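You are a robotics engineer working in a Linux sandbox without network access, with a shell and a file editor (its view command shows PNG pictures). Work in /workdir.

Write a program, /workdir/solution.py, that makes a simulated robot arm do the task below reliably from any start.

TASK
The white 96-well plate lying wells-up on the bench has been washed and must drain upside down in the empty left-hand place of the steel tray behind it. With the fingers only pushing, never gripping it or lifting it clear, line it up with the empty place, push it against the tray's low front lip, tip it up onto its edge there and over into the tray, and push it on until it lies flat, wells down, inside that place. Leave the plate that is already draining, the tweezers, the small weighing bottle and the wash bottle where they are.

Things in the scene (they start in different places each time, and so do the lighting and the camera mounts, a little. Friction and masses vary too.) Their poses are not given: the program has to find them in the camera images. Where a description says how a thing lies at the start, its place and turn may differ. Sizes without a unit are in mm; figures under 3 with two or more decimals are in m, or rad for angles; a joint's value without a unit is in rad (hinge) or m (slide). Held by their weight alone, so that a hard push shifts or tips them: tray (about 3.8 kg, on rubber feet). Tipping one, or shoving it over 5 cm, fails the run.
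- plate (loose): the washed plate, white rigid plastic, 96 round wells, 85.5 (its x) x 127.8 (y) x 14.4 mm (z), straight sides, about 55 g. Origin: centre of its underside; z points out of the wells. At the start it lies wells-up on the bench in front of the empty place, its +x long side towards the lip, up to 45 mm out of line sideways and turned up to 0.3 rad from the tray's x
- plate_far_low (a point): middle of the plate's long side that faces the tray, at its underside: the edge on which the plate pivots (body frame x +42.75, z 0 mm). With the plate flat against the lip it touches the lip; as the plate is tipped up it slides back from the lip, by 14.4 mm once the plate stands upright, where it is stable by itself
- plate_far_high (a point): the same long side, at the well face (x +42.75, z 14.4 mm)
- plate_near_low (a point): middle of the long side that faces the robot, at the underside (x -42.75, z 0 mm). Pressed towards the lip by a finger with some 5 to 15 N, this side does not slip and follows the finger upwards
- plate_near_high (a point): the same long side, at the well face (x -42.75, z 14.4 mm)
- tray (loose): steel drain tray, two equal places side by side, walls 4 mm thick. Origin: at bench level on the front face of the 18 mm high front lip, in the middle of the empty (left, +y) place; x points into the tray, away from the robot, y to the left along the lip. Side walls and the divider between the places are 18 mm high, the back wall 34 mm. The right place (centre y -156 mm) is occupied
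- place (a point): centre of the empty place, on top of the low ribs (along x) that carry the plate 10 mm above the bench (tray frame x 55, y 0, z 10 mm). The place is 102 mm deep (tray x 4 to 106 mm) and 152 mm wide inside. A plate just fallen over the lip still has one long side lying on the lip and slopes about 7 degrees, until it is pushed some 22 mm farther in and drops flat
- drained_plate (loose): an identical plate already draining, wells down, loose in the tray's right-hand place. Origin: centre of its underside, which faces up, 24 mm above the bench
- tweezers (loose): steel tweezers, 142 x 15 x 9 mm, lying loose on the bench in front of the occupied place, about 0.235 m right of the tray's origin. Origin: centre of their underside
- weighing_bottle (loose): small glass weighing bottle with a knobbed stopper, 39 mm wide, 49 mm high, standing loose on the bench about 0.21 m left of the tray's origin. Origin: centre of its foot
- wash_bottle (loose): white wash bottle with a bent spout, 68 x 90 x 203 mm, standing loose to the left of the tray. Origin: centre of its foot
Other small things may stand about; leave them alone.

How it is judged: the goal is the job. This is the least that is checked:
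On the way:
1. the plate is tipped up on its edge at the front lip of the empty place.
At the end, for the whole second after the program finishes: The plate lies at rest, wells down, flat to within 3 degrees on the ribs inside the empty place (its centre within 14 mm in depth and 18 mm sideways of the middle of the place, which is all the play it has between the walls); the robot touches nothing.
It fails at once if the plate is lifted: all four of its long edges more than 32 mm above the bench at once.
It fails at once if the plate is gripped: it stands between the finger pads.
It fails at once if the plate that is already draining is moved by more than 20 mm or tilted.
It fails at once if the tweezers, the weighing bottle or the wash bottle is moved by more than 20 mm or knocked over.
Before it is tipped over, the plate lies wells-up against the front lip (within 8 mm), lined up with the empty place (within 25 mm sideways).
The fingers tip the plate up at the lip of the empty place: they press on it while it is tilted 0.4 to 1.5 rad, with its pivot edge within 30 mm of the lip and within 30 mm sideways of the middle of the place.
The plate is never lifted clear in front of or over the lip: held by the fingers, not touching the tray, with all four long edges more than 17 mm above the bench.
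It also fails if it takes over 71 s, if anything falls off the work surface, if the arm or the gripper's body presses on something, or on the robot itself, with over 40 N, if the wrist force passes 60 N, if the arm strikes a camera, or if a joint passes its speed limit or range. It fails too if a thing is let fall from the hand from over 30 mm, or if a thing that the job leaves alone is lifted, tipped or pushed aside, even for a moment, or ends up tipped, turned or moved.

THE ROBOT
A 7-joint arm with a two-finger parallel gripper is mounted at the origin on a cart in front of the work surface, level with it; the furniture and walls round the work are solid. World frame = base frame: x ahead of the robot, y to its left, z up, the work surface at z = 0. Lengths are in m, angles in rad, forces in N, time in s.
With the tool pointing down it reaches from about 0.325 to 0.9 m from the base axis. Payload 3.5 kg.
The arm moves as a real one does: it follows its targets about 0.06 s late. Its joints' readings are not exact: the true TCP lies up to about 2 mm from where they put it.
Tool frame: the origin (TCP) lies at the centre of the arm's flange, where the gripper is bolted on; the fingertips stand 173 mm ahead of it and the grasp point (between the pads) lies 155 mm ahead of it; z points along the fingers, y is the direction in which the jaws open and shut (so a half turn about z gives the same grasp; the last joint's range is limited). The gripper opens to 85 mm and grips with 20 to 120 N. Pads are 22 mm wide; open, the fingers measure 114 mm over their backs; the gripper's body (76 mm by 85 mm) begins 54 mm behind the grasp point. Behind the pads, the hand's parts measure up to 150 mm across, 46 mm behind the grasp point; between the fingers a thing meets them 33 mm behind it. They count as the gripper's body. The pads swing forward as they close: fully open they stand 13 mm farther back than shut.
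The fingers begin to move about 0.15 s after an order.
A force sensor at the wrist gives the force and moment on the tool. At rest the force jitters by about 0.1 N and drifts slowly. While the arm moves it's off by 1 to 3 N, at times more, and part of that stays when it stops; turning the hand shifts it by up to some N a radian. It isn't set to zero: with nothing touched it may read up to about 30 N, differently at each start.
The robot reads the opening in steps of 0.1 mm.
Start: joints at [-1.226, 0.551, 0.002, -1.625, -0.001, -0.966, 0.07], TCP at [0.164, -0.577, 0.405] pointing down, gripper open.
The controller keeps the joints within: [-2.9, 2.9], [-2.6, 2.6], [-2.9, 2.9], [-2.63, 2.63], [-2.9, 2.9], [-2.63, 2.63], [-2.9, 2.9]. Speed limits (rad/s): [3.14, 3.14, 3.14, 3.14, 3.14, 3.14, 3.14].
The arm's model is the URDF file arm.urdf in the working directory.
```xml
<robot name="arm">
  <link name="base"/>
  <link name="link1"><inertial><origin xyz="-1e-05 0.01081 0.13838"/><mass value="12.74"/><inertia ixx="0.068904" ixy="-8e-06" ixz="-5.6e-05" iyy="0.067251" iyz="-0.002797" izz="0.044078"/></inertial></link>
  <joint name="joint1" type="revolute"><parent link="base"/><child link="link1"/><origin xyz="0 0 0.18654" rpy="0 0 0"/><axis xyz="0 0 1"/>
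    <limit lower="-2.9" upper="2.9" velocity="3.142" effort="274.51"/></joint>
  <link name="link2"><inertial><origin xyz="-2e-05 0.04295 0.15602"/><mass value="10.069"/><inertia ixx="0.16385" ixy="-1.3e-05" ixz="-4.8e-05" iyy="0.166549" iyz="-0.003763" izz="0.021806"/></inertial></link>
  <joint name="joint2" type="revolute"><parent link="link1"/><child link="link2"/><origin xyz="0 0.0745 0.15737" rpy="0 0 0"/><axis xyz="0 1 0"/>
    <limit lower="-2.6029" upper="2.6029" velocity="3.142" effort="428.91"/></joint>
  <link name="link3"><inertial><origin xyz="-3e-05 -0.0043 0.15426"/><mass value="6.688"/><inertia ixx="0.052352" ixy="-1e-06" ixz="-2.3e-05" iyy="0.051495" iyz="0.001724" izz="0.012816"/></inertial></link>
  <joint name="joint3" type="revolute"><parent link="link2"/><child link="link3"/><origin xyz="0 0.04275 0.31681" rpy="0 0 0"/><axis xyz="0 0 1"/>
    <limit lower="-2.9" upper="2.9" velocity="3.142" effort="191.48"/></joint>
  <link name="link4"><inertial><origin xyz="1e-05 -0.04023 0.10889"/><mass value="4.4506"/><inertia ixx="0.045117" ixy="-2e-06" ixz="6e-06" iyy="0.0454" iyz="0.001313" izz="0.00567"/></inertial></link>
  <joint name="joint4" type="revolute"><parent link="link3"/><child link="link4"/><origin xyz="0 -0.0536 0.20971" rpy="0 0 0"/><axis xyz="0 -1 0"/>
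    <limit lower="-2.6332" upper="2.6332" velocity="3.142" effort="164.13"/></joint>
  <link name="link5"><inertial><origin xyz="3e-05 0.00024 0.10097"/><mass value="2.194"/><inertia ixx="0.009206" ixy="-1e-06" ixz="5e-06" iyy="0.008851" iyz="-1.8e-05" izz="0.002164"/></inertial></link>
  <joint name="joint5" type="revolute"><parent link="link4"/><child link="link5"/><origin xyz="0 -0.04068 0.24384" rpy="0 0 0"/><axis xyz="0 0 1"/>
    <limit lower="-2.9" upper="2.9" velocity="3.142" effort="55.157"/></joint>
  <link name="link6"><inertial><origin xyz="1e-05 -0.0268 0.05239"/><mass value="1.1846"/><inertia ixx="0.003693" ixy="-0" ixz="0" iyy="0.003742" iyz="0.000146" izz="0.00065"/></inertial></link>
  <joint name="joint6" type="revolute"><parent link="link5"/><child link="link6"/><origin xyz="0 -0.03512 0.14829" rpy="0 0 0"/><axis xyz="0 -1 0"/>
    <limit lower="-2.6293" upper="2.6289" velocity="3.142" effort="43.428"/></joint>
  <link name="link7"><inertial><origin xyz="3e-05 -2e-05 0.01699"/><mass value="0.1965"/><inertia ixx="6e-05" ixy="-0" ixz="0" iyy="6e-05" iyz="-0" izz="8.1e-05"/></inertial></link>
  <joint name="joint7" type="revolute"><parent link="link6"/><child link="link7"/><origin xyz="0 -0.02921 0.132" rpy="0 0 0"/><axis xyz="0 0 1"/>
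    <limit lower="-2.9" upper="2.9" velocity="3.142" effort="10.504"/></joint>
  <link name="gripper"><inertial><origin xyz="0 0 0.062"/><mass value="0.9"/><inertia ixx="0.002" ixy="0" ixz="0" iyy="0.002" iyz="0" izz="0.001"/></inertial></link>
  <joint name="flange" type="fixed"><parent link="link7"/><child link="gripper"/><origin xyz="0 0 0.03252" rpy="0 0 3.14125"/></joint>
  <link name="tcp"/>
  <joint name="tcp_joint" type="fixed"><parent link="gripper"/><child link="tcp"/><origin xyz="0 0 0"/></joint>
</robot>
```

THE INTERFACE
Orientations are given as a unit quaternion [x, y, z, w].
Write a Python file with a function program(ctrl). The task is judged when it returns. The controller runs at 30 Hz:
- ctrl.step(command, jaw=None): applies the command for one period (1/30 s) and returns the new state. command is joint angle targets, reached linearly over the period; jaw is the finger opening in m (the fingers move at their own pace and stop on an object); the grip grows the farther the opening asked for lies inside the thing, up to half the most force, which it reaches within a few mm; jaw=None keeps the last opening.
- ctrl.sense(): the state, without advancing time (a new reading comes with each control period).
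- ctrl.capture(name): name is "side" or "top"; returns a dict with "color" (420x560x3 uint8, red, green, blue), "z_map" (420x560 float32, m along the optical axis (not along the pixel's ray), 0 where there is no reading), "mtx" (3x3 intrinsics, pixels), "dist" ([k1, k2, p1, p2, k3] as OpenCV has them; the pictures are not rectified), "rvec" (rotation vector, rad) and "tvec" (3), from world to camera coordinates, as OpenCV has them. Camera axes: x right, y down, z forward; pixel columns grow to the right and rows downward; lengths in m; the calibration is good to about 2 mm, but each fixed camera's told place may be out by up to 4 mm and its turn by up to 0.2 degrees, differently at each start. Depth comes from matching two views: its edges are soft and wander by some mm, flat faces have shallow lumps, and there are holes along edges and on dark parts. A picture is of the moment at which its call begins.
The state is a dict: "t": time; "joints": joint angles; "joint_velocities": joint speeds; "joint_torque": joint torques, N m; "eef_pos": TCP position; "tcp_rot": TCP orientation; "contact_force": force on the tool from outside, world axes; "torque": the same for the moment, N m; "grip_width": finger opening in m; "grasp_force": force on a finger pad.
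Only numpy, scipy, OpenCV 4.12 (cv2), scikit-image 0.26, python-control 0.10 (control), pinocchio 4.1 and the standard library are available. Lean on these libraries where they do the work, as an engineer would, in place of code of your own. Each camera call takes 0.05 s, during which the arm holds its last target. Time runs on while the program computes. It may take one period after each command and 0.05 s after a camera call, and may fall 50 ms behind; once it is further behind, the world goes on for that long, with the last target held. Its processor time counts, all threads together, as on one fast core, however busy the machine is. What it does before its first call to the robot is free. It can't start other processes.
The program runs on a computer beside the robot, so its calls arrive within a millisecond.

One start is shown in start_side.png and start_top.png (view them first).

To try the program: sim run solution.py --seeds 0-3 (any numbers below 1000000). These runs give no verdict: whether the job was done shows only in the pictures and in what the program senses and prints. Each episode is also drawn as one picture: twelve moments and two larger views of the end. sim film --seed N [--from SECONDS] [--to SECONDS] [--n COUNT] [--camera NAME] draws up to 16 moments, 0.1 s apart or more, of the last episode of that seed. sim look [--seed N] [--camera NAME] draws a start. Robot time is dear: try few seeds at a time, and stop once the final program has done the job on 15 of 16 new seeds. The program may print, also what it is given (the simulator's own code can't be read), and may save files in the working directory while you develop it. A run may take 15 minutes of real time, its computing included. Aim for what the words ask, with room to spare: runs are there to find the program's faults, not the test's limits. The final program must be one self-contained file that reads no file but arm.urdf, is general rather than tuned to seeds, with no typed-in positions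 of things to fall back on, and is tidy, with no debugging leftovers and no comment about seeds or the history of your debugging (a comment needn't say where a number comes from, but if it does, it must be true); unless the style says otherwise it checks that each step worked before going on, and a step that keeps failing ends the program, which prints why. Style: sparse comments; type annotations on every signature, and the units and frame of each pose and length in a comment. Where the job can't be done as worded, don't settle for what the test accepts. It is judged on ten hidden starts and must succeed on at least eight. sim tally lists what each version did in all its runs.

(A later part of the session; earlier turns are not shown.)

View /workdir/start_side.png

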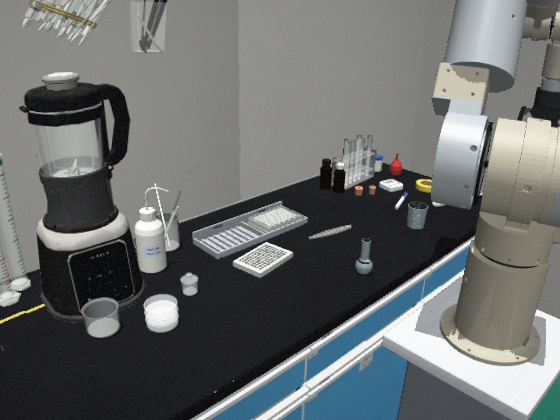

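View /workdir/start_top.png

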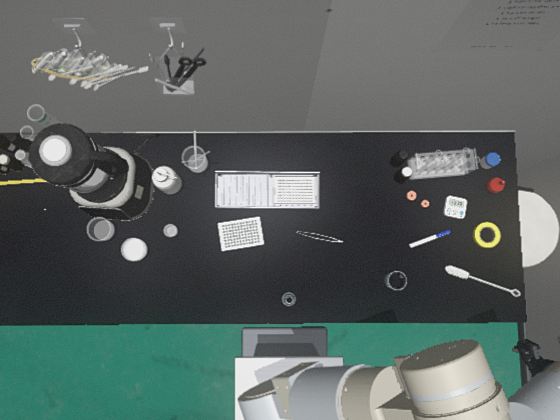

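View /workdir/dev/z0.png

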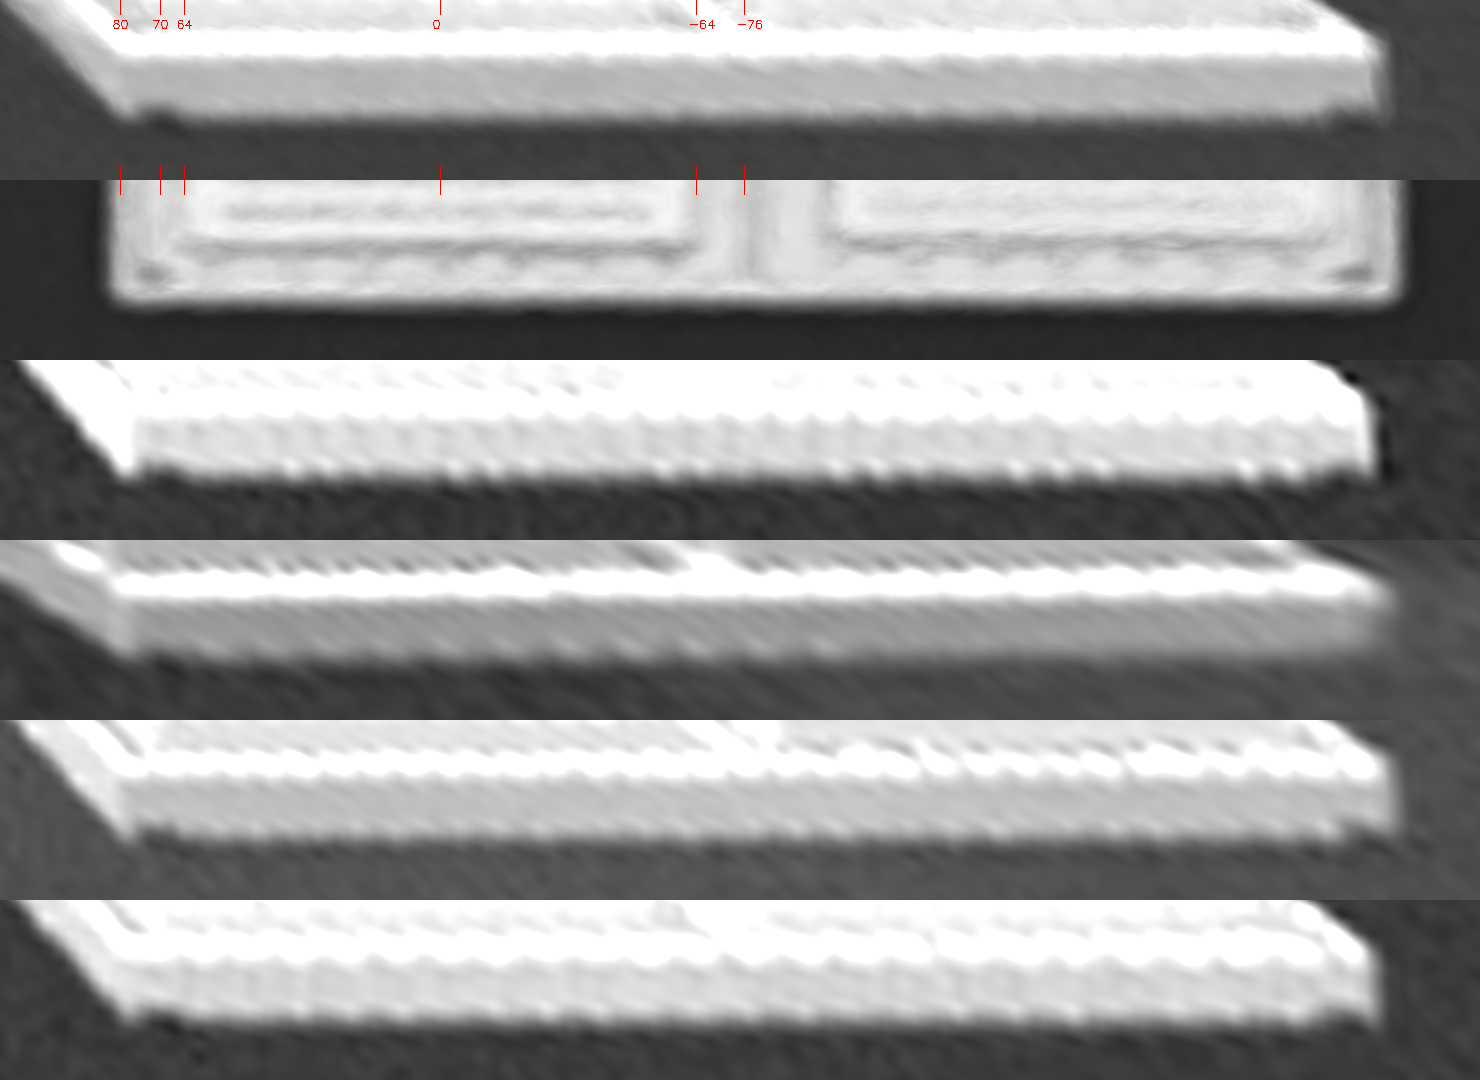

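```bash
cd /workdir; python - <<'E'
s=open('solution.py').read()
def rep(a,b):
    global s
    assert s.count(a)==1,a
    s=s.replace(a,b)
a=s.index("def arc(");b=s.index("class Job")
s=s[:a]+'''def arc(tilt: float) -> Array:
    """Where the pressed spot on the plate's near side is at a tilt (rad); m, tray frame."""
    cos, sin = np.cos(tilt), np.sin(tilt)
    return np.array([-PLATE_X * cos - (PLATE_Z - LOW_Z) * sin, 0.0, PLATE_X * sin + LOW_Z * cos])


'''+s[b:]
rep('''        # Rocking past upright and back frees a lower edge that has caught on the lip.
        tilts = np.radians(np.r_[94 * rising, 94 - 4 * ease(0.8)])
''','')
rep("for tilt in tilts:","for tilt in np.radians(89) * rising:")
rep("IN_LINE = 0.004  # m, tolerance along tray y\n",
"""# A rubber foot juts out at the lip's left end; a plate set down on it cannot stand.
LINE_Y = -0.003  # m, tray frame, where the plate's centre is brought
IN_LINE = 0.0035  # m, tolerance about LINE_Y
""")
rep("return plate[1] - 0.028 * plate[2]","return plate[1] - 0.038 * plate[2] - LINE_Y")
rep("np.array([-PLATE_X / 2, 0.0, 0.0])","np.array([-PLATE_X / 2, LINE_Y, 0.0])")
rep("1.5 * IN_LINE","1.2 * IN_LINE")
rep('''        hand = self.hand
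        start = np.array([-PLATE_Z - FINGER_X - GAP, 0.0, TOPPLE_Z])''','''        hand, y = self.hand, self.eyes.plate[1]
        start = np.array([-PLATE_Z - FINGER_X - GAP, y, TOPPLE_Z])''')
rep("FINGER_X, 0.0, TOPPLE_Z]), 0.025","FINGER_X, y, TOPPLE_Z]), 0.025")
rep('''        hand = self.hand
        overhang''','''        hand, y = self.hand, self.eyes.plate[1]
        overhang''')
rep("FINGER_X, 0.0, OVER_LIP_Z])\n","FINGER_X, y, OVER_LIP_Z])\n")
rep("extra, 0.0, OVER_LIP_Z]","extra, y, OVER_LIP_Z]")
rep("PLACE_X - 0.015, 0.0]","PLACE_X - 0.015, y]")
open('solution.py','w').write(s)
E
md5sum solution.py; sim run dev/wrap.py --seeds 100 | grep -vE "drawn|printed|lean|feel_height \[-";  sim run dev/wrap.py --seeds 200-204 | grep -vE "correct_frame|drawn|printed|lean|feel_height \[-"; python dev/show.py 6
```

View /workdir/dev/a.png

```text
2c696cdcf7e29eaba1105489e6681675  solution.py
seed 100: ran (54.6 s, 0.22 s of it while the program computed)
  peaks (forces smoothed over 0.04 s; joint_speed as a share of its limit): {'wrist_N': 14.77, 'joint_speed': 0.35}
    tray [ 569.    10.9 -228.3] plate [-68.2   8.8 245.4] side-top [-1.1 11.9  3.7]
      6.5-  6.5 correct_frame [-0.  -0.  -0.2] -> None
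     13.9- 14.0 follow_plate [-42.8  -3.    0. ] -> [-45.5   5.1  11.5]
     18.7- 18.8 follow_plate [-45.5  -2.6  11.5] -> [-46.5  -9.3 -13. ]
     18.8- 18.8 correct_frame [0.  6.7 0. ] -> None
     23.4- 23.5 follow_plate [-46.5  -3.5 -13. ] -> [-46.5  -3.2  -8.1]
     23.5- 23.5 correct_frame [-0.  -0.3 -0. ] -> None
     27.9- 27.9 correct_frame [-2.1 -0.  -0. ] -> None
     23.5- 37.6 tip_up -> True
     37.6- 41.2 push_over -> True
     47.1- 50.3 feel_height [40.  -3.2] -> 24.4
     41.2- 50.3 push_in -> True
    Done: the plate lies flat in the empty place.
    shares [0.99, 1.0, 1.0, 1.0, 1.0, 1.0, 1.0, 1.0, 1.0] counts [438, 0] end 51.5
    tip force 1.6..15.6 end pos [-22.4  -3.4  85.1]
    key 569_10
1 run
seed 200: ran (54.99 s, 0.24 s of it while the program computed)
  peaks (forces smoothed over 0.04 s; joint_speed as a share of its limit): {'wrist_N': 13.58, 'joint_speed': 0.34}
    tray [ 567.2   -3.9 -160.7] plate [-76.8   4.8 -75.3] side-top [-2.8 10.9 -0.7]
     11.5- 11.6 follow_plate [-76.8  -5.9 -75.3] -> [-75.1 -10.1 -48.5]
     16.3- 16.3 follow_plate [-75.1  -4.8 -48.5] -> [-75.7  -4.7 -41. ]
     23.7- 23.8 follow_plate [-42.8  -3.    0. ] -> [-44.1  -3.2  -0.2]
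     23.8- 38.0 tip_up -> True
     38.0- 41.6 push_over -> True
     47.5- 50.7 feel_height [40.  -3.2] -> 24.4
     41.6- 50.7 push_in -> True
    Done: the plate lies flat in the empty place.
    shares [1.0, 1.0, 1.0, 1.0, 1.0, 1.0, 1.0, 1.0, 1.0] counts [417, 0] end 51.9
    tip force 6.0..14.3 end pos [-22.4  -3.3  85. ]
    key 567_-3
seed 201: ran (49.59 s, 0.19 s of it while the program computed)
  peaks (forces smoothed over 0.04 s; joint_speed as a share of its limit): {'wrist_N': 14.25, 'joint_speed': 0.34}
    tray [618.3  34.2  45.7] plate [-74.2   1.9  26.7] side-top [1.5 1.4 0.7]
     11.3- 11.3 follow_plate [-74.2  -2.   26.7] -> [-74.9  -0.8  18.9]
     18.6- 18.7 follow_plate [-42.8  -3.    0. ] -> [-43.6  -2.   -2.5]
     18.7- 32.6 tip_up -> True
     32.6- 36.2 push_over -> True
     42.1- 45.3 feel_height [40. -2.] -> 24.4
     36.2- 45.3 push_in -> True
    Done: the plate lies flat in the empty place.
    shares [1.0, 1.0, 1.0, 1.0, 1.0, 1.0, 1.0] counts [368, 0] end 46.5
    tip force 2.5..14.7 end pos [-22.1  -2.   85. ]
    key 618_34
seed 202: ran (54.64 s, 0.23 s of it while the program computed)
  peaks (forces smoothed over 0.04 s; joint_speed as a share of its limit): {'wrist_N': 14.04, 'joint_speed': 0.34}
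    tray [611.4 -47.4  95.3] plate [-82.8  -5.  202.1] side-top [ -4.8   4.9 -14.4]
     11.4- 11.4 follow_plate [-82.8   4.7 202.1] -> [-82.8   1.3 201.6]
     19.0- 19.0 follow_plate [-42.8  -3.    0. ] -> [-44.6  -7.8   7.4]
     23.7- 23.8 follow_plate [-44.6  -2.7   7.4] -> [-44.6  -1.6   7.2]
     23.8- 37.6 tip_up -> True
     37.6- 41.3 push_over -> True
     47.2- 50.3 feel_height [40.  -1.6] -> 24.4
     41.3- 50.3 push_in -> True
    Done: the plate lies flat in the empty place.
    shares [1.0, 1.0, 1.0, 1.0, 1.0, 1.0, 1.0, 1.0, 1.0] counts [284, 0] end 51.5
    tip force 6.2..14.2 end pos [-22.1  -1.8  85. ]
    key 611_-47
seed 203: ran (56.18 s, 0.23 s of it while the program computed)
  peaks (forces smoothed over 0.04 s; joint_speed as a share of its limit): {'wrist_N': 13.39, 'joint_speed': 0.37}
    tray [ 520.8   73.7 -132.5] plate [-81.8  32.5 -36.2] side-top [-1.8 -9.8 -8.5]
     12.7- 12.7 follow_plate [-81.8  -4.4 -36.2] -> [-79.1   1.1   4.7]
     17.3- 17.4 follow_plate [-79.1  -2.8   4.7] -> [-79.2  -3.    3.2]
     24.9- 24.9 follow_plate [-42.8  -3.    0. ] -> [-43.   -2.8   5.6]
     24.9- 39.2 tip_up -> True
     39.2- 42.8 push_over -> True
     48.7- 51.8 feel_height [40.  -2.8] -> 24.4
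     42.8- 51.8 push_in -> True
    Done: the plate lies flat in the empty place.
    shares [1.0, 1.0, 1.0, 1.0, 1.0, 1.0, 1.0, 0.99, 0.99] counts [487, 0] end 53.0
    tip force 5.1..13.9 end pos [-22.9  -2.1  85. ]
    key 520_73
seed 204: ran (55.25 s, 0.2 s of it while the program computed)
  peaks (forces smoothed over 0.04 s; joint_speed as a share of its limit): {'wrist_N': 15.48, 'joint_speed': 0.35}
    tray [ 624.8   65.7 -138.5] plate [ -88.2  -26.9 -137. ] side-top [-11.7   6.8   1.3]
     11.9- 11.9 follow_plate [ -88.2   -8.2 -137. ] -> [-91.  -10.4 -96.1]
     16.5- 16.6 follow_plate [-91.   -6.7 -96.1] -> [-91.4  -7.  -84.1]
     24.4- 24.4 follow_plate [-42.8  -3.    0. ] -> [-43.6  -2.4  -2.5]
     24.4- 38.2 tip_up -> True
     38.2- 41.9 push_over -> True
     47.8- 50.9 feel_height [40.  -2.4] -> 24.3
     41.9- 50.9 push_in -> True
    Done: the plate lies flat in the empty place.
    shares [1.0, 1.0, 1.0, 1.0, 1.0, 1.0, 1.0, 1.0, 1.0] counts [462, 0] end 52.1
    tip force 6.0..15.8 end pos [-22.2  -2.   85. ]
    key 624_65
5 run
```

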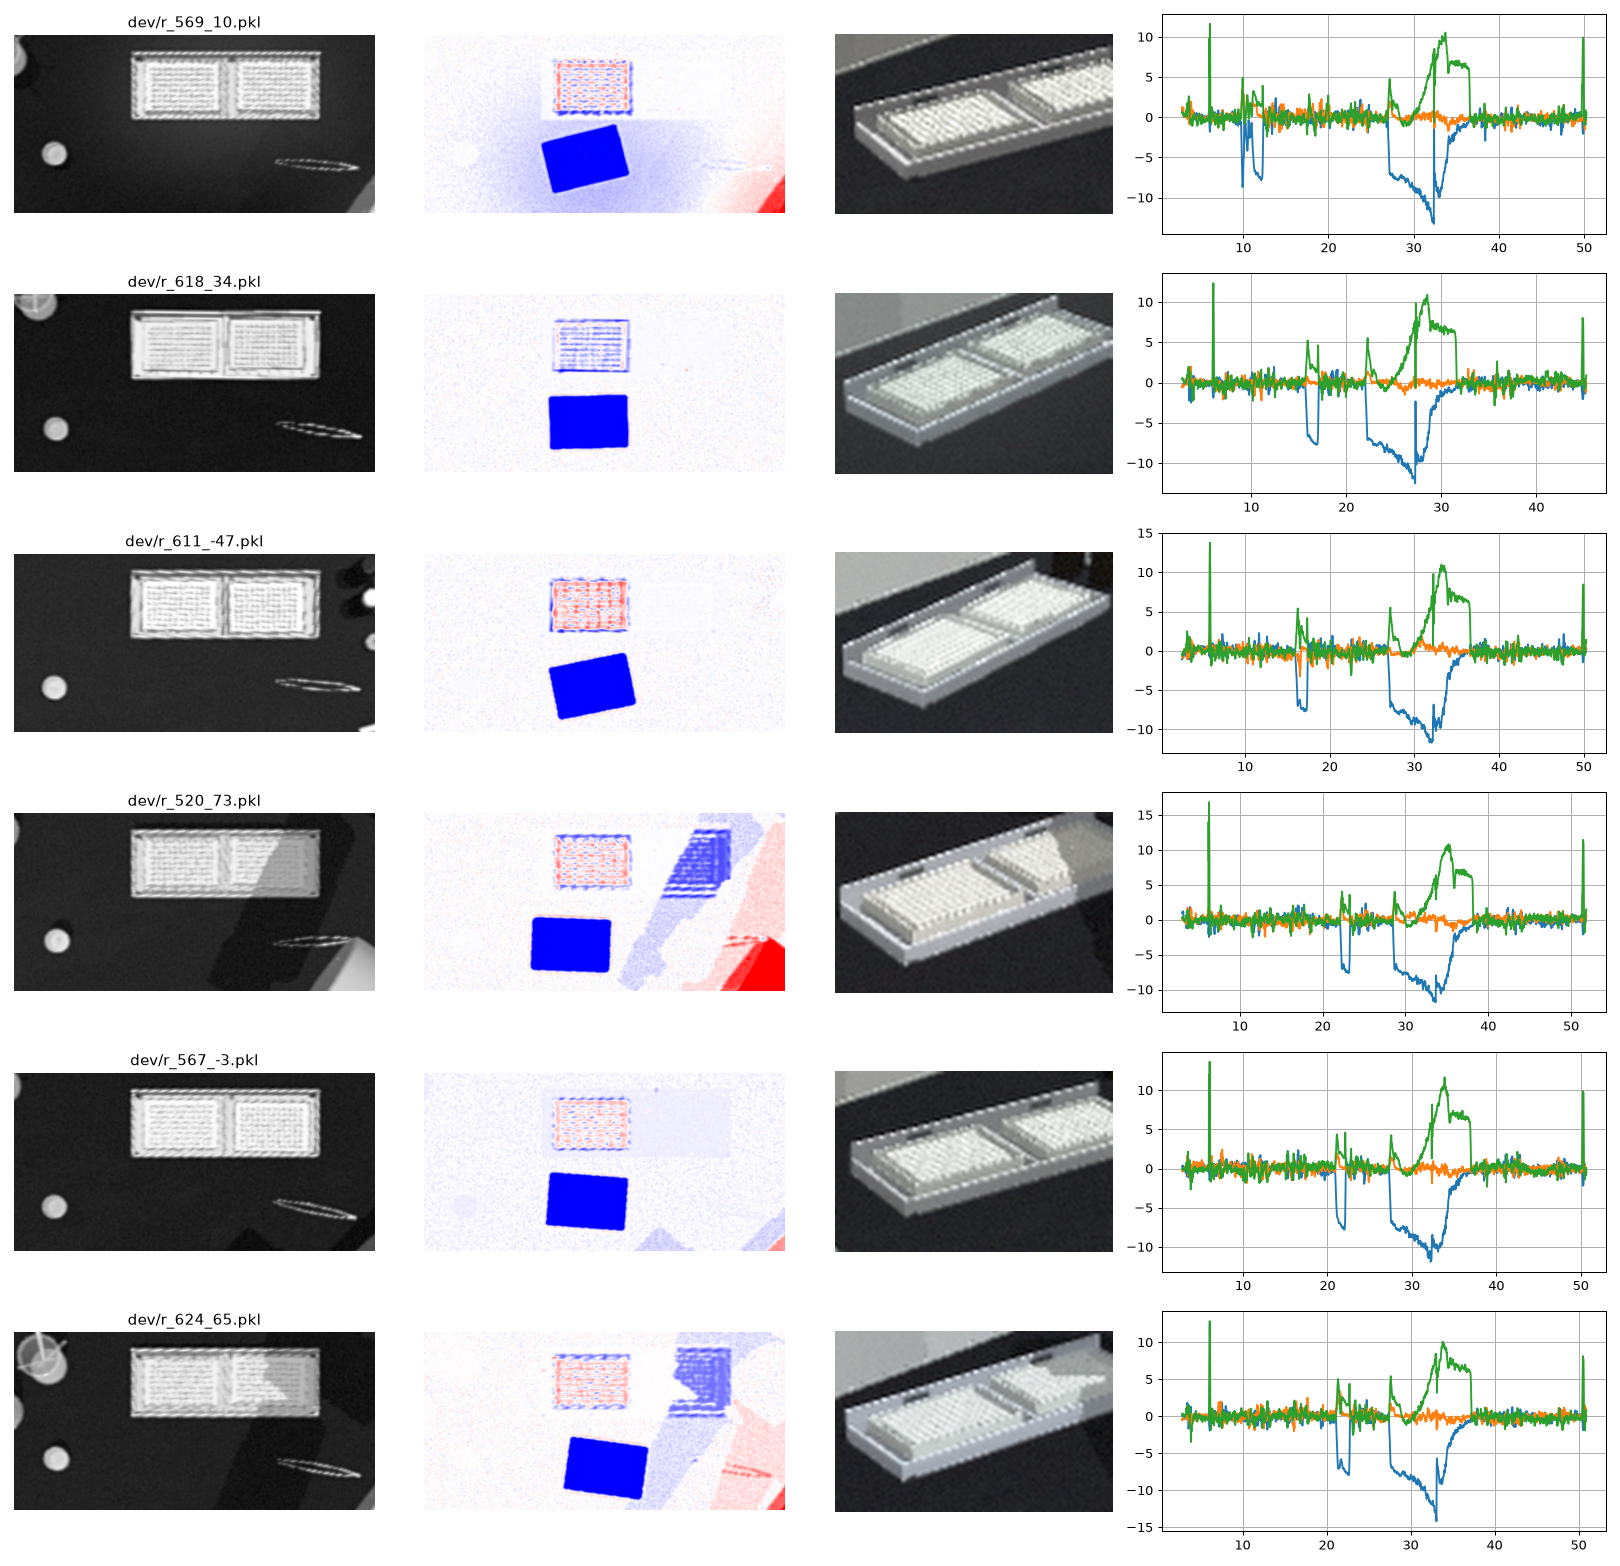

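```bash
cd /workdir; cat > dev/clear.py <<'E'
import pickle,numpy as np,cv2,glob,sys
sys.path.insert(0,'.');import solution as S
np.set_printoptions(precision=0,suppress=True)
for f in sorted(glob.glob('dev/r_*.pkl')):
    d=pickle.load(open(f,'rb'));p=S.View(d['shots'][1][1]).cloud()
    m=p[(abs(p[:,0]-.33)<.05)&(abs(p[:,1])<.08)&(p[:,2]>.03)&(p[:,2]<.2)]
    L=d['log'];t=d['tray'];low=L[L[:,6]<30]
    if len(m)<10: print(f,'no flask');continue
    c=np.median(m[:,:2],0);loc=(c-d['side'][:2])@S.turn(d['side'][2])*1e3
    dx=abs(low[:,4]-loc[0])-38;dy=abs(low[:,5]-loc[1])-65
    print(f,c*1e3,'top',round(np.percentile(m[:,2],98)*1e3),'axis to hand box',np.hypot(dx.clip(0),dy.clip(0)).min().round())
E
python dev/clear.py; time (for s in $(seq 300 323); do sim look --seed $s --camera top; done) | tail -2; ls pics | grep -i look | head -3
```

```text
dev/r_520_73.pkl [319. -11.] top 69 axis to hand box 34.0
dev/r_567_-3.pkl [319.   5.] top 69 axis to hand box 55.0
dev/r_569_10.pkl [327.  -3.] top 66 axis to hand box 54.0
dev/r_571_25.pkl [323.   1.] top 67 axis to hand box 46.0
dev/r_574_1.pkl [327.   0.] top 79 axis to hand box 58.0
dev/r_577_6.pkl [326.  -4.] top 74 axis to hand box 57.0
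dev/r_577_84.pkl [324.  -8.] top 74 axis to hand box 70.0
dev/r_581_-31.pkl [316.  -3.] top 72 axis to hand box 76.0
dev/r_583_25.pkl [322.   5.] top 74 axis to hand box 59.0
dev/r_586_106.pkl [319.  -2.] top 71 axis to hand box 74.0
dev/r_595_-40.pkl [316.   5.] top 73 axis to hand box 95.0
dev/r_598_65.pkl [323.   2.] top 83 axis to hand box 83.0
dev/r_598_66.pkl [323.  -6.] top 65 axis to hand box 85.0
dev/r_611_-47.pkl [324.   4.] top 70 axis to hand box 84.0
dev/r_618_34.pkl [325.   4.] top 73 axis to hand box 112.0
dev/r_624_65.pkl [321.   5.] top 68 axis to hand box 83.0
dev/r_630_-28.pkl [319.  -2.] top 58 axis to hand box 108.0
picture: /workdir/pics/look_23.png
picture: /workdir/pics/look_24.png
look_1.png
look_10.png
look_11.png

real	1m4.685s
user	0m0.595s
sys	0m0.161s
```

```bash
cd /workdir; python - <<'E'
import cv2,numpy as np
t=[]
for i in range(1,25):
    im=cv2.imread(f'pics/look_{i}.png');s=im.shape[1]/560
    c=cv2.resize(im[int(125*s):int(330*s),int(140*s):int(400*s)],(260,205));cv2.putText(c,str(299+i),(4,200),0,.5,(0,255,255));t.append(c)
cv2.imwrite('dev/z0.png',np.vstack([np.hstack(t[i:i+6]) for i in range(0,24,6)]))
E
```

View /workdir/dev/z0.png

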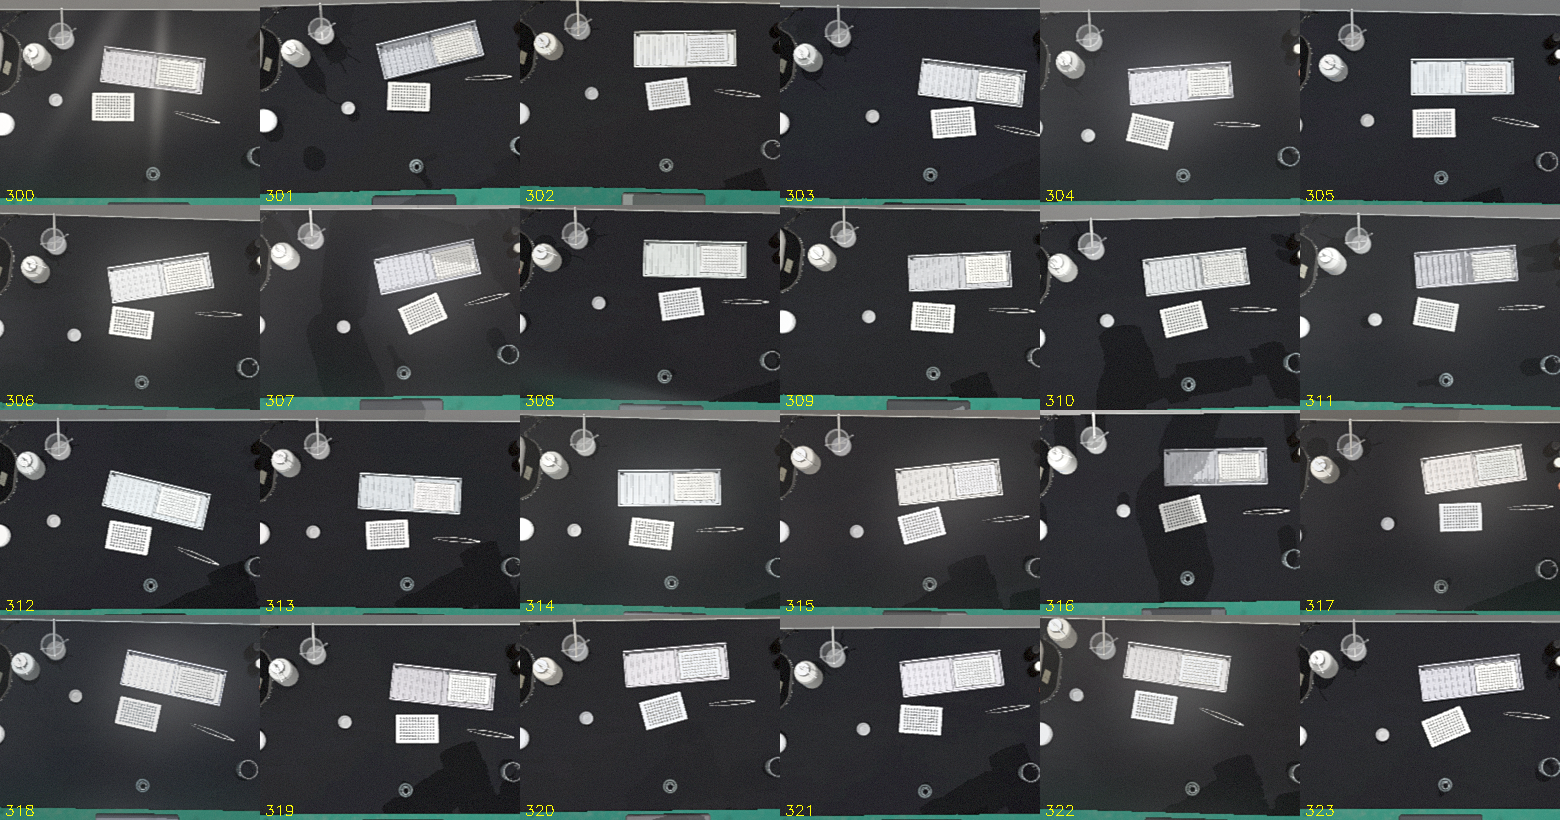

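```bash
cd /workdir; sed -n 1,56p solution.py; echo ...; sed -n '/^def behind/,$p' solution.py; awk 'length>100' solution.py
```

```text
"""Turn the washed 96-well plate over into the empty place of the drain tray by pushing.

Lengths are in m, angles in rad, forces in N, time in s.
World frame: the robot's base frame, z = 0 on the bench.
Tray frame: origin at bench level on the lip's front face, in the middle of the empty
place; x into the tray, y to the left, z up.
A planar pose is (x, y, yaw). The fingers stay shut and point straight down; the "tip"
is the point midway between their ends.
"""
from dataclasses import dataclass
from typing import Any

import cv2
import numpy as np
import pinocchio as pin
from scipy.ndimage import map_coordinates
from scipy.optimize import least_squares
from scipy.spatial.transform import Rotation

Array = np.ndarray

DT = 1 / 30  # s
DEADLINE = 69.0  # s
TRIES = 3
X, Y, Z = np.eye(3)

PLATE_X, PLATE_Y, PLATE_Z = 0.0855, 0.1278, 0.0144  # m, plate frame
LIP_Z, RIB_Z, PLACE_X = 0.018, 0.010, 0.055  # m, tray frame

TIP_AHEAD = 0.173  # m, from the TCP along tool z
FINGER_X, FINGER_Y = 0.011, 0.007  # m, half sizes of the shut fingers' ends, tool frame

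# Heights of the tip, m, tray frame.
ARRIVE_Z = 0.15
HOVER_Z = 0.065
CLEAR_Z = 0.105  # above the upright plate
LOW_Z = 0.004
SIDE_Z = 0.010  # above the tweezers, below the plate's top
TOPPLE_Z = 0.065
OVER_LIP_Z = LIP_Z + 0.0025

GAP = 0.012  # m, left between fingers and plate on the way down
# A rubber foot juts out at the lip's left end; a plate set down on it cannot stand.
LINE_Y = -0.003  # m, tray frame, where the plate's centre is brought
IN_LINE = 0.0035  # m, tolerance about LINE_Y
TOUCH_FORCE, TIP_FORCE, STOP_FORCE = 4.0, 10.0, 25.0  # N

CELL = 0.003  # m
SEARCHED = (slice(0.33, 0.83, CELL), slice(-0.45, 0.45, CELL))  # m, world x and y


class StepFailed(Exception):
    """A step could not be done; the message says why."""


@dataclass(frozen=True)
...
def behind(plate: Array, y: float) -> float:
    """Tip x at which fingers at y touch the plate's near side; m, rad, tray frame."""
    slope = np.tan(plate[2])
    face = plate[0] - PLATE_X / 2 / np.cos(plate[2]) - (y - plate[1]) * slope
    return face - FINGER_Y * abs(slope) - FINGER_X


def beside(plate: Array) -> float:
    """Distance (m, along tray y) from the plate's centre of a tip touching its end."""
    return PLATE_Y / 2 / np.cos(plate[2]) + FINGER_X * abs(np.tan(plate[2])) + FINGER_Y


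def offset(plate: Array) -> float:
    """How far out of line (m, tray y) a plate at this planar pose will be once squared."""
    return plate[1] - 0.038 * plate[2] - LINE_Y


def arc(tilt: float) -> Array:
    """Where the pressed spot on the plate's near side is at a tilt (rad); m, tray frame."""
    cos, sin = np.cos(tilt), np.sin(tilt)
    return np.array([-PLATE_X * cos - (PLATE_Z - LOW_Z) * sin, 0.0, PLATE_X * sin + LOW_Z * cos])


class Job:
    """The steps of the task. Positions and planar poses are in the tray frame (m, rad)."""

    SEATED = np.array([-PLATE_X / 2, LINE_Y, 0.0])  # the plate in line and against the lip
    SEATED_WITHIN = np.array([0.007, 1.2 * IN_LINE, 0.04])

    def __init__(self, eyes: Eyes, hand: Hand) -> None:
        self.eyes, self.hand = eyes, hand

    def run(self) -> None:
        self.find_bench()
        for _ in range(TRIES):
            self.seat()
            if self.tip_up():
                break
            self.look(self.SEATED)
        else:
            raise StepFailed("the plate would not stand up on its edge")
        if not any(self.push_over() for _ in range(TRIES)):
            raise StepFailed("the plate would not fall into the tray")
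        if not any(self.push_in(extra) for extra in (0.0, 0.005)):
            raise StepFailed("the plate does not lie flat in the place")

    def look(self, guess: Array) -> Array:
        self.hand.move_to_height(HOVER_Z)
        self.hand.move(np.r_[guess[:2], HOVER_Z])
        return self.eyes.follow_plate(guess)

    def find_bench(self) -> None:
        plate = self.eyes.plate
        spot = np.array([behind(plate, plate[1]) - 1.3 * GAP, plate[1]])
        self.hand.swing_to(np.r_[spot, ARRIVE_Z])
        height = self.hand.feel_height(spot, 0.0, PLATE_Z + 0.005)
        if np.isinf(height):
            raise StepFailed("did not feel the bench where it should be")
        self.hand.correct_frame(height * Z)
        self.hand.move_to_height(0.03)

    def seat(self) -> None:
        """Bring the plate in line with the place and flat against the lip."""
        plate, pushes = self.eyes.plate, 0
        while np.any(np.abs(plate - self.SEATED) > self.SEATED_WITHIN):
            pushes += 1
            if pushes > 2 * TRIES:
                raise StepFailed("could not get the plate lined up against the lip")
            if abs(offset(plate)) > IN_LINE:
                plate = self.line_up(plate)
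            else:
                self.push_to_lip(plate)
                self.hand.move(self.hand.position - 0.005 * X)
                plate = self.look(self.SEATED)

    def line_up(self, plate: Array) -> Array:
        hand, side = self.hand, np.sign(offset(plate))
        goal = plate - offset(plate) * Y
        starts = (np.array([plate[0], plate[1] + side * (beside(plate) + gap), SIDE_Z])
                  for gap in (GAP, 1.6 * GAP))
        if not any(hand.lower_at(start, PLATE_Z + 0.004) for start in starts):
            raise StepFailed("no room for the fingers beside the plate")
        end = np.array([goal[0], goal[1] + side * beside(goal), SIDE_Z])
        blocked = hand.slide(end, 0.03)
        hand.wait(0.1)
        hand.move(hand.target + side * 0.005 * Y)
        plate = self.look(goal)
        if not blocked:
            # Where the plate stopped shows how far the arm and the cameras disagree.
            hand.correct_frame((end[1] - side * beside(plate) - plate[1]) * Y)
        return plate

    def push_to_lip(self, plate: Array) -> None:
        """Push the plate flat against the lip; the fingers are left pressing on it."""
        hand = self.hand
        y = plate[1] + 0.06 * plate[2]  # towards the trailing corner, to square the plate
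        starts = (np.array([behind(plate, y) - gap, y, LOW_Z]) for gap in (GAP, 1.6 * GAP))
        if not any(hand.lower_at(start, PLATE_Z + 0.004) for start in starts):
            raise StepFailed("no room for the fingers behind the plate")
        contact = np.array([behind(self.SEATED, y), y, LOW_Z])
        if not (hand.slide(contact - GAP * X, 0.03) or hand.slide(contact + 0.016 * X, 0.012)):
            raise StepFailed("did not feel the plate meet the lip")
        hand.lean(0.8 * TIP_FORCE)  # frees a plate that has wedged on one corner

    def tip_up(self) -> bool:
        """Raise the near side along its arc while pressing it towards the pivot."""
        hand = self.hand
        self.push_to_lip(self.eyes.plate)
        hand.correct_frame((hand.position[0] - behind(self.SEATED, 0.0)) * X)
        squeeze = hand.target[0] - hand.position[0]  # m, commanded past the arc
        shift = hand.target - arc(0.0) - squeeze * X  # m, from the arc to the tip
        gain = 0.0006  # m/s per N
        rising = (1 - np.cos(np.linspace(0, np.pi, round(8.5 / DT)))) / 2
        slack = 0
        for tilt in np.radians(89) * rising:
            inward = np.array([np.cos(tilt), 0.0, -np.sin(tilt)])
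            press = -hand.force @ inward
            slack = slack + 1 if press < 0.2 * TIP_FORCE else 0
            if slack * DT > 0.7:
                break
            wanted = np.interp(np.degrees(tilt), [55, 75], [TIP_FORCE, 0.6 * TIP_FORCE])
            squeeze += gain * (wanted - press) * DT
            shift[1] += gain * hand.force[1] * DT
            hand.step(arc(tilt) + shift + squeeze * inward)
        hand.slide(hand.target - (max(squeeze, 0.0) + 0.003) * inward, 0.01)
        hand.move_to_height(CLEAR_Z)
        hand.wait(0.2)
        return self.eyes.plate_stands()

    def push_over(self) -> bool:
        hand, y = self.hand, self.eyes.plate[1]
        start = np.array([-PLATE_Z - FINGER_X - GAP, y, TOPPLE_Z])
        hand.move(np.r_[start[:2], CLEAR_Z])
        hand.move(start)
        hand.tare()
        hand.slide(np.array([0.012 - FINGER_X, y, TOPPLE_Z]), 0.025)
        hand.move_to_height(CLEAR_Z)
        hand.wait(0.2)
        return not self.eyes.plate_stands()

    def push_in(self, extra: float) -> bool:
        """Push the plate to extra (m) past the place's middle, then feel if it lies flat."""
        hand, y = self.hand, self.eyes.plate[1]
        overhang = 0.025  # m, in front of the lip
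        start = np.array([-overhang - GAP - FINGER_X, y, OVER_LIP_Z])
        if not hand.lower_at(start, 0.042):
            raise StepFailed("no room for the fingers behind the fallen plate")
        hand.slide(np.array([PLACE_X - PLATE_X / 2 - FINGER_X + extra, y, OVER_LIP_Z]), 0.025)
        hand.wait(0.2)
        hand.move(hand.target - 0.004 * X)
        hand.move_to_height(0.045)
        flat = RIB_Z + PLATE_Z
        height = hand.feel_height(np.array([PLACE_X - 0.015, y]), flat, 0.04)
        return abs(height - flat) < 0.002


def program(ctrl: Any) -> None:
    model = pin.buildModelFromUrdf("arm.urdf")
    hand = None
    try:
        eyes = Eyes(ctrl)
        hand = Hand(ctrl, model, eyes.tray)
        Job(eyes, hand).run()
        print("Done: the plate lies flat in the empty place.")
    except StepFailed as failure:
        print(f"Stopped: {failure}.")
    if hand is not None:
        hand.back_off()
```

```bash
cd /workdir; cp solution.py dev/prev.py; python - <<'E'
import ast
s=open('solution.py').read()
def rep(a,b):
    global s
    assert s.count(a)==1,a
    s=s.replace(a,b)
rep("0.038 * plate[2] - LINE_Y\n","0.038 * plate[2] - LINE_Y  # squaring shifts it by 0.038 m per rad\n")
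rep("# towards the trailing corner, to square the plate","# m, towards the trailing corner, to square the plate")
rep("# m, world x and y","# m, work area, world x and y")
rep("flat = RIB_Z + PLATE_Z\n","flat = RIB_Z + PLATE_Z  # m, top of a plate lying on the ribs\n")
open('solution.py','w').write(s)
print('same code:',ast.dump(ast.parse(s))==ast.dump(ast.parse(open('dev/prev.py').read())))
E
sim run solution.py --seeds 300-304
```

```text
same code: True
seed 300: ran (48.91 s, 0.24 s of it while the program computed)
  peaks (forces smoothed over 0.04 s; joint_speed as a share of its limit): {'wrist_N': 13.78, 'joint_speed': 0.37}
  printed:
    Done: the plate lies flat in the empty place.
seed 301: ran (54.39 s, 0.24 s of it while the program computed)
  peaks (forces smoothed over 0.04 s; joint_speed as a share of its limit): {'wrist_N': 13.76, 'joint_speed': 0.34}
  printed:
    Done: the plate lies flat in the empty place.
seed 302: ran (52.94 s, 0.23 s of it while the program computed)
  peaks (forces smoothed over 0.04 s; joint_speed as a share of its limit): {'wrist_N': 14.41, 'joint_speed': 0.34}
  printed:
    Done: the plate lies flat in the empty place.
seed 303: ran (47.78 s, 0.22 s of it while the program computed)
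  peaks (forces smoothed over 0.04 s; joint_speed as a share of its limit): {'wrist_N': 13.82, 'joint_speed': 0.32}
  printed:
    Done: the plate lies flat in the empty place.
seed 304: ran (49.81 s, 0.21 s of it while the program computed)
  peaks (forces smoothed over 0.04 s; joint_speed as a share of its limit): {'wrist_N': 14.48, 'joint_speed': 0.36}
  printed:
    Done: the plate lies flat in the empty place.
seed 300 drawn, picture: /workdir/pics/film_38_300.png
seed 301 drawn, picture: /workdir/pics/film_38_301.png
seed 302 drawn, picture: /workdir/pics/film_38_302.png
seed 303 drawn, picture: /workdir/pics/film_38_303.png
seed 304 drawn, picture: /workdir/pics/film_38_304.png
5 run
```

```bash
cd /workdir; sim run solution.py --seeds 305-309 | grep -v printed; sim run solution.py --seeds 316 | grep -v printed; python - <<'E'
import cv2,numpy as np,glob
t=[]
for s in list(range(300,310))+[316]:
    im=cv2.imread(glob.glob(f'pics/film_*_{s}.png')[0])
    c=cv2.convertScaleAbs(cv2.resize(im[675+160:675+330,600+140:600+440],(525,298),interpolation=cv2.INTER_CUBIC),alpha=1.4);cv2.putText(c,str(s),(4,290),0,.6,(0,255,255));t.append(c)
t.append(0*c)
cv2.imwrite('dev/z0.png',np.vstack([np.hstack(t[i:i+3]) for i in range(0,12,3)]))
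E
sim tally
```

View /workdir/dev/z0.png

View /workdir/pics/film_38_303.png

```text
seed 305: ran (52.98 s, 0.2 s of it while the program computed)
  peaks (forces smoothed over 0.04 s; joint_speed as a share of its limit): {'wrist_N': 14.14, 'joint_speed': 0.35}
    Done: the plate lies flat in the empty place.
seed 306: ran (48.7 s, 0.23 s of it while the program computed)
  peaks (forces smoothed over 0.04 s; joint_speed as a share of its limit): {'wrist_N': 13.86, 'joint_speed': 0.34}
    Done: the plate lies flat in the empty place.
seed 307: ran (53.2 s, 0.22 s of it while the program computed)
  peaks (forces smoothed over 0.04 s; joint_speed as a share of its limit): {'wrist_N': 13.32, 'joint_speed': 0.32}
    Done: the plate lies flat in the empty place.
seed 308: ran (49.54 s, 0.24 s of it while the program computed)
  peaks (forces smoothed over 0.04 s; joint_speed as a share of its limit): {'wrist_N': 14.18, 'joint_speed': 0.33}
    Done: the plate lies flat in the empty place.
seed 309: ran (47.14 s, 0.21 s of it while the program computed)
  peaks (forces smoothed over 0.04 s; joint_speed as a share of its limit): {'wrist_N': 15.54, 'joint_speed': 0.34}
    Done: the plate lies flat in the empty place.
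seed 305 drawn, picture: /workdir/pics/film_43_305.png
seed 306 drawn, picture: /workdir/pics/film_43_306.png
seed 307 drawn, picture: /workdir/pics/film_43_307.png
seed 308 drawn, picture: /workdir/pics/film_43_308.png
seed 309 drawn, picture: /workdir/pics/film_43_309.png
5 run
seed 316: ran (49.77 s, 0.2 s of it while the program computed)
  peaks (forces smoothed over 0.04 s; joint_speed as a share of its limit): {'wrist_N': 13.48, 'joint_speed': 0.34}
    Done: the plate lies flat in the empty place.
seed 316 drawn, picture: /workdir/pics/film_44_316.png
1 run
version 1, dev/grab.py: 8 runs, on seeds 0-7; peak wrist force 0 N, highest fall 0 mm, largest shift of a thing to be left alone 0 mm
version 2, dev/exp1.py: 1 runs, on seeds 0; peak wrist force 13 N, highest fall 0 mm, largest shift of a thing to be left alone 0 mm
version 3, dev/wrap.py: 6 runs, on seeds 0-5; peak wrist force 16 N, highest fall 1 mm, largest shift of a thing to be left alone 0 mm
version 4, dev/wrap.py: 17 runs, on seeds 2,5,100-105,200-204; peak wrist force 16 N, highest fall 17 mm, largest shift of a thing to be left alone 0 mm
version 5, dev/slip.py: 1 runs, on seeds 7; peak wrist force 14 N, highest fall 4 mm, largest shift of a thing to be left alone 0 mm
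version 6, solution.py as it stands: 11 runs, on seeds 300-309,316; peak wrist force 16 N, highest fall 1 mm, largest shift of a thing to be left alone 0 mm
```

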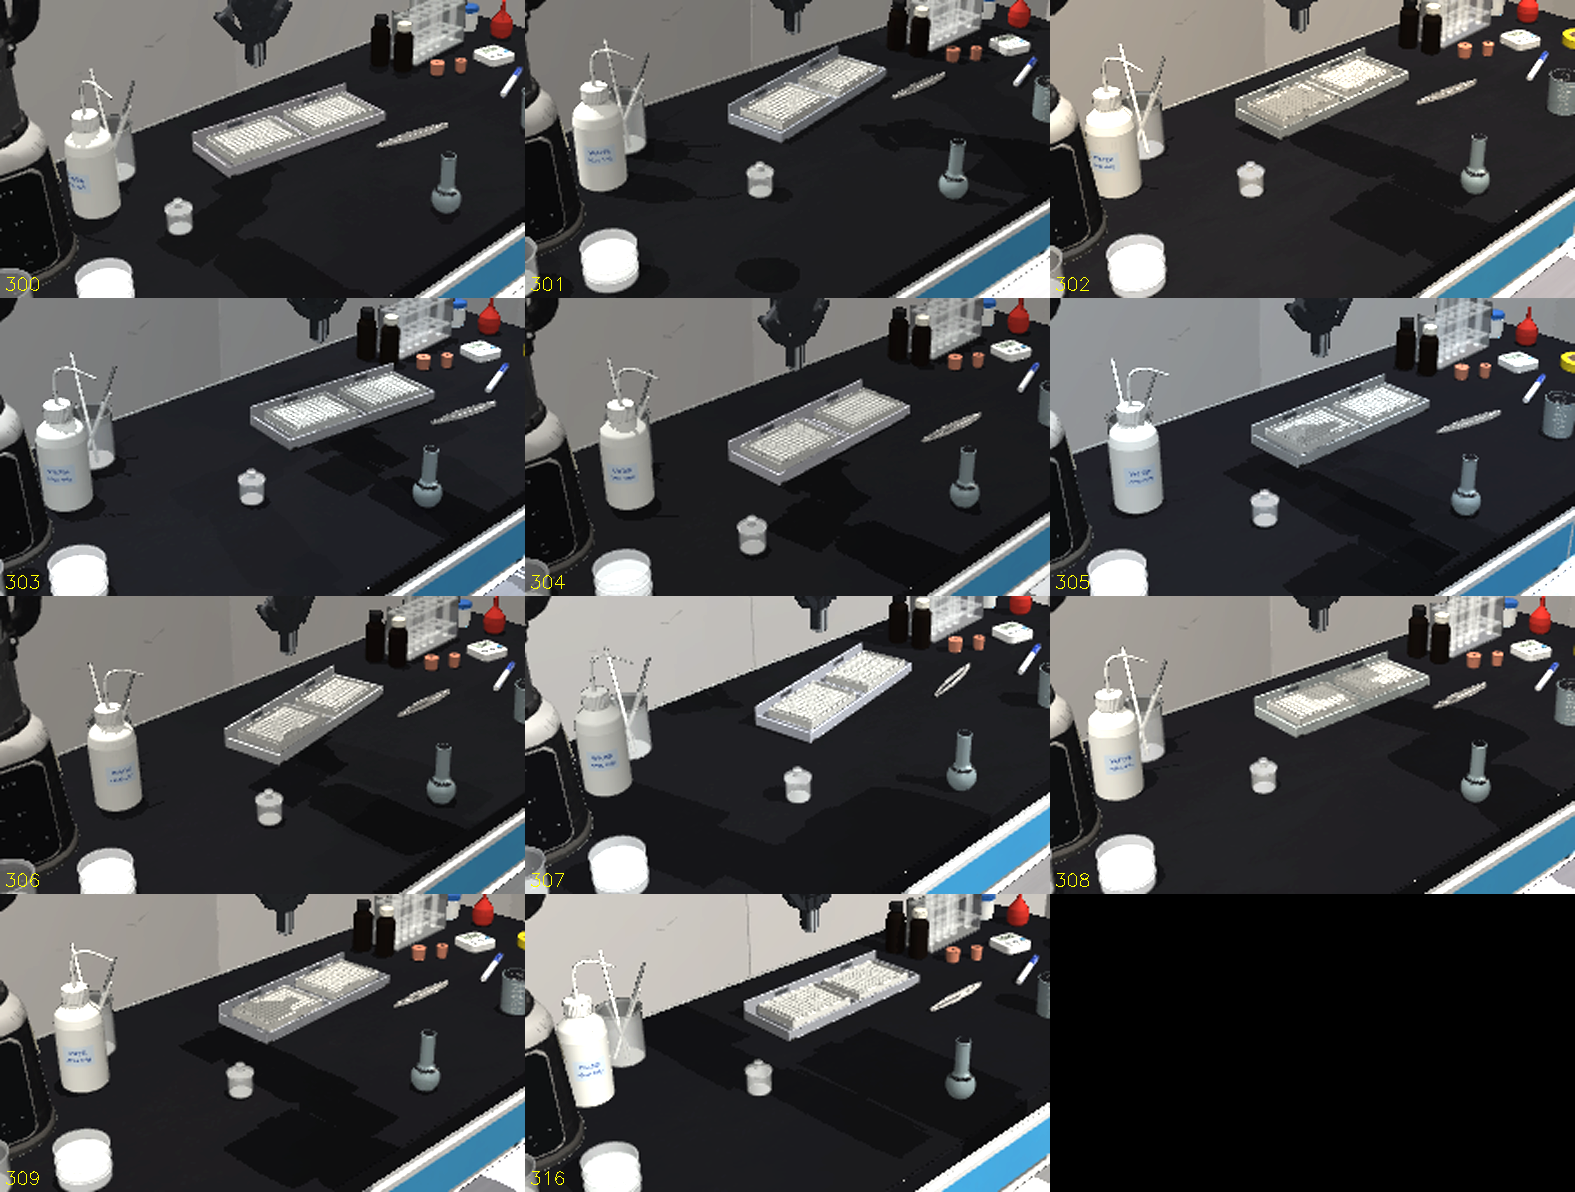

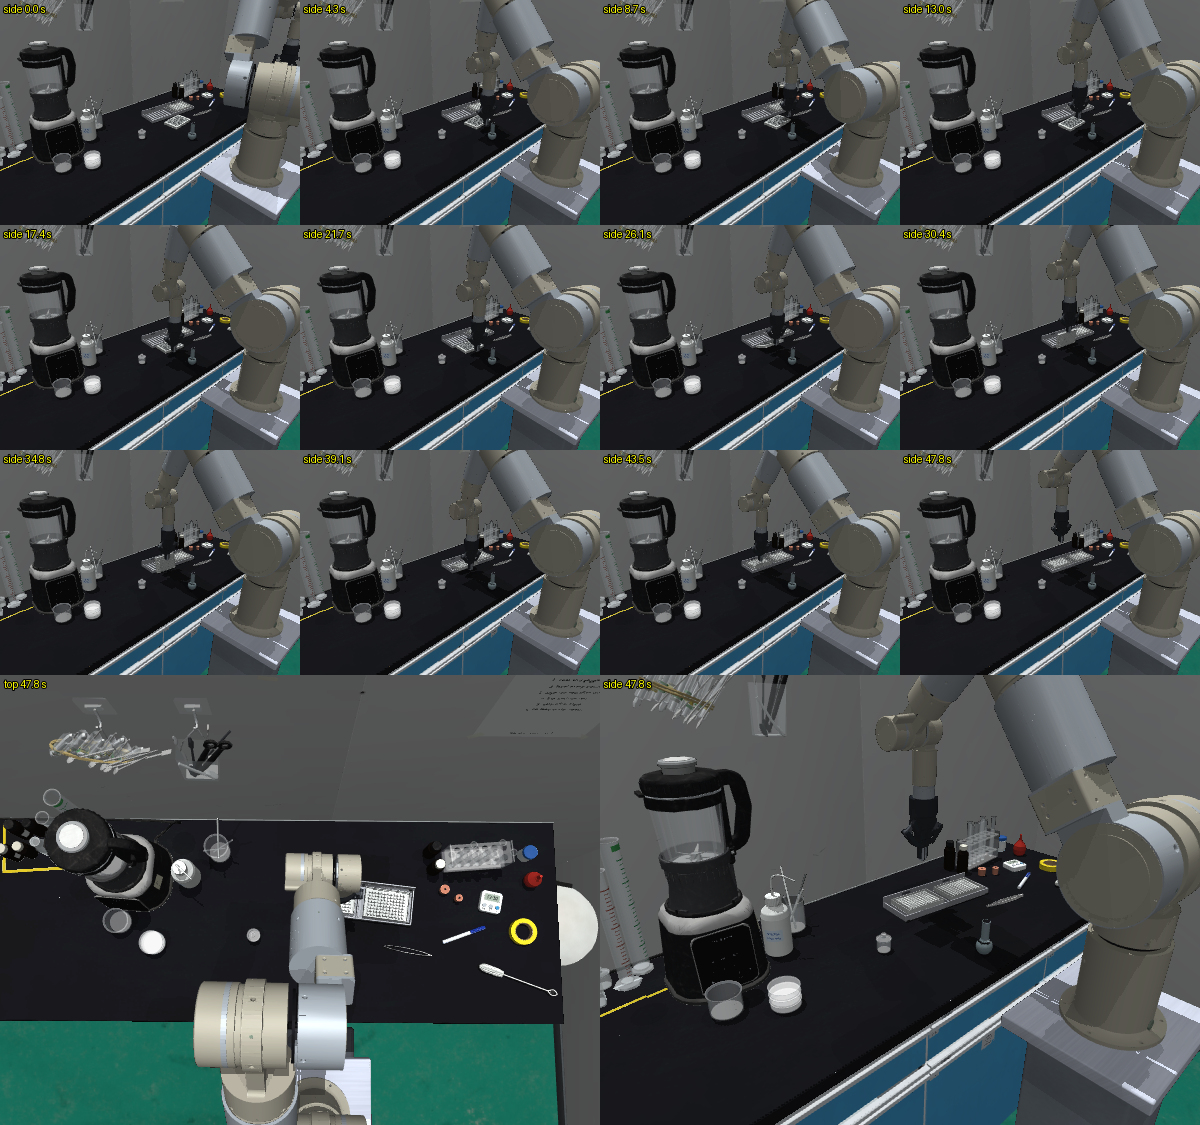

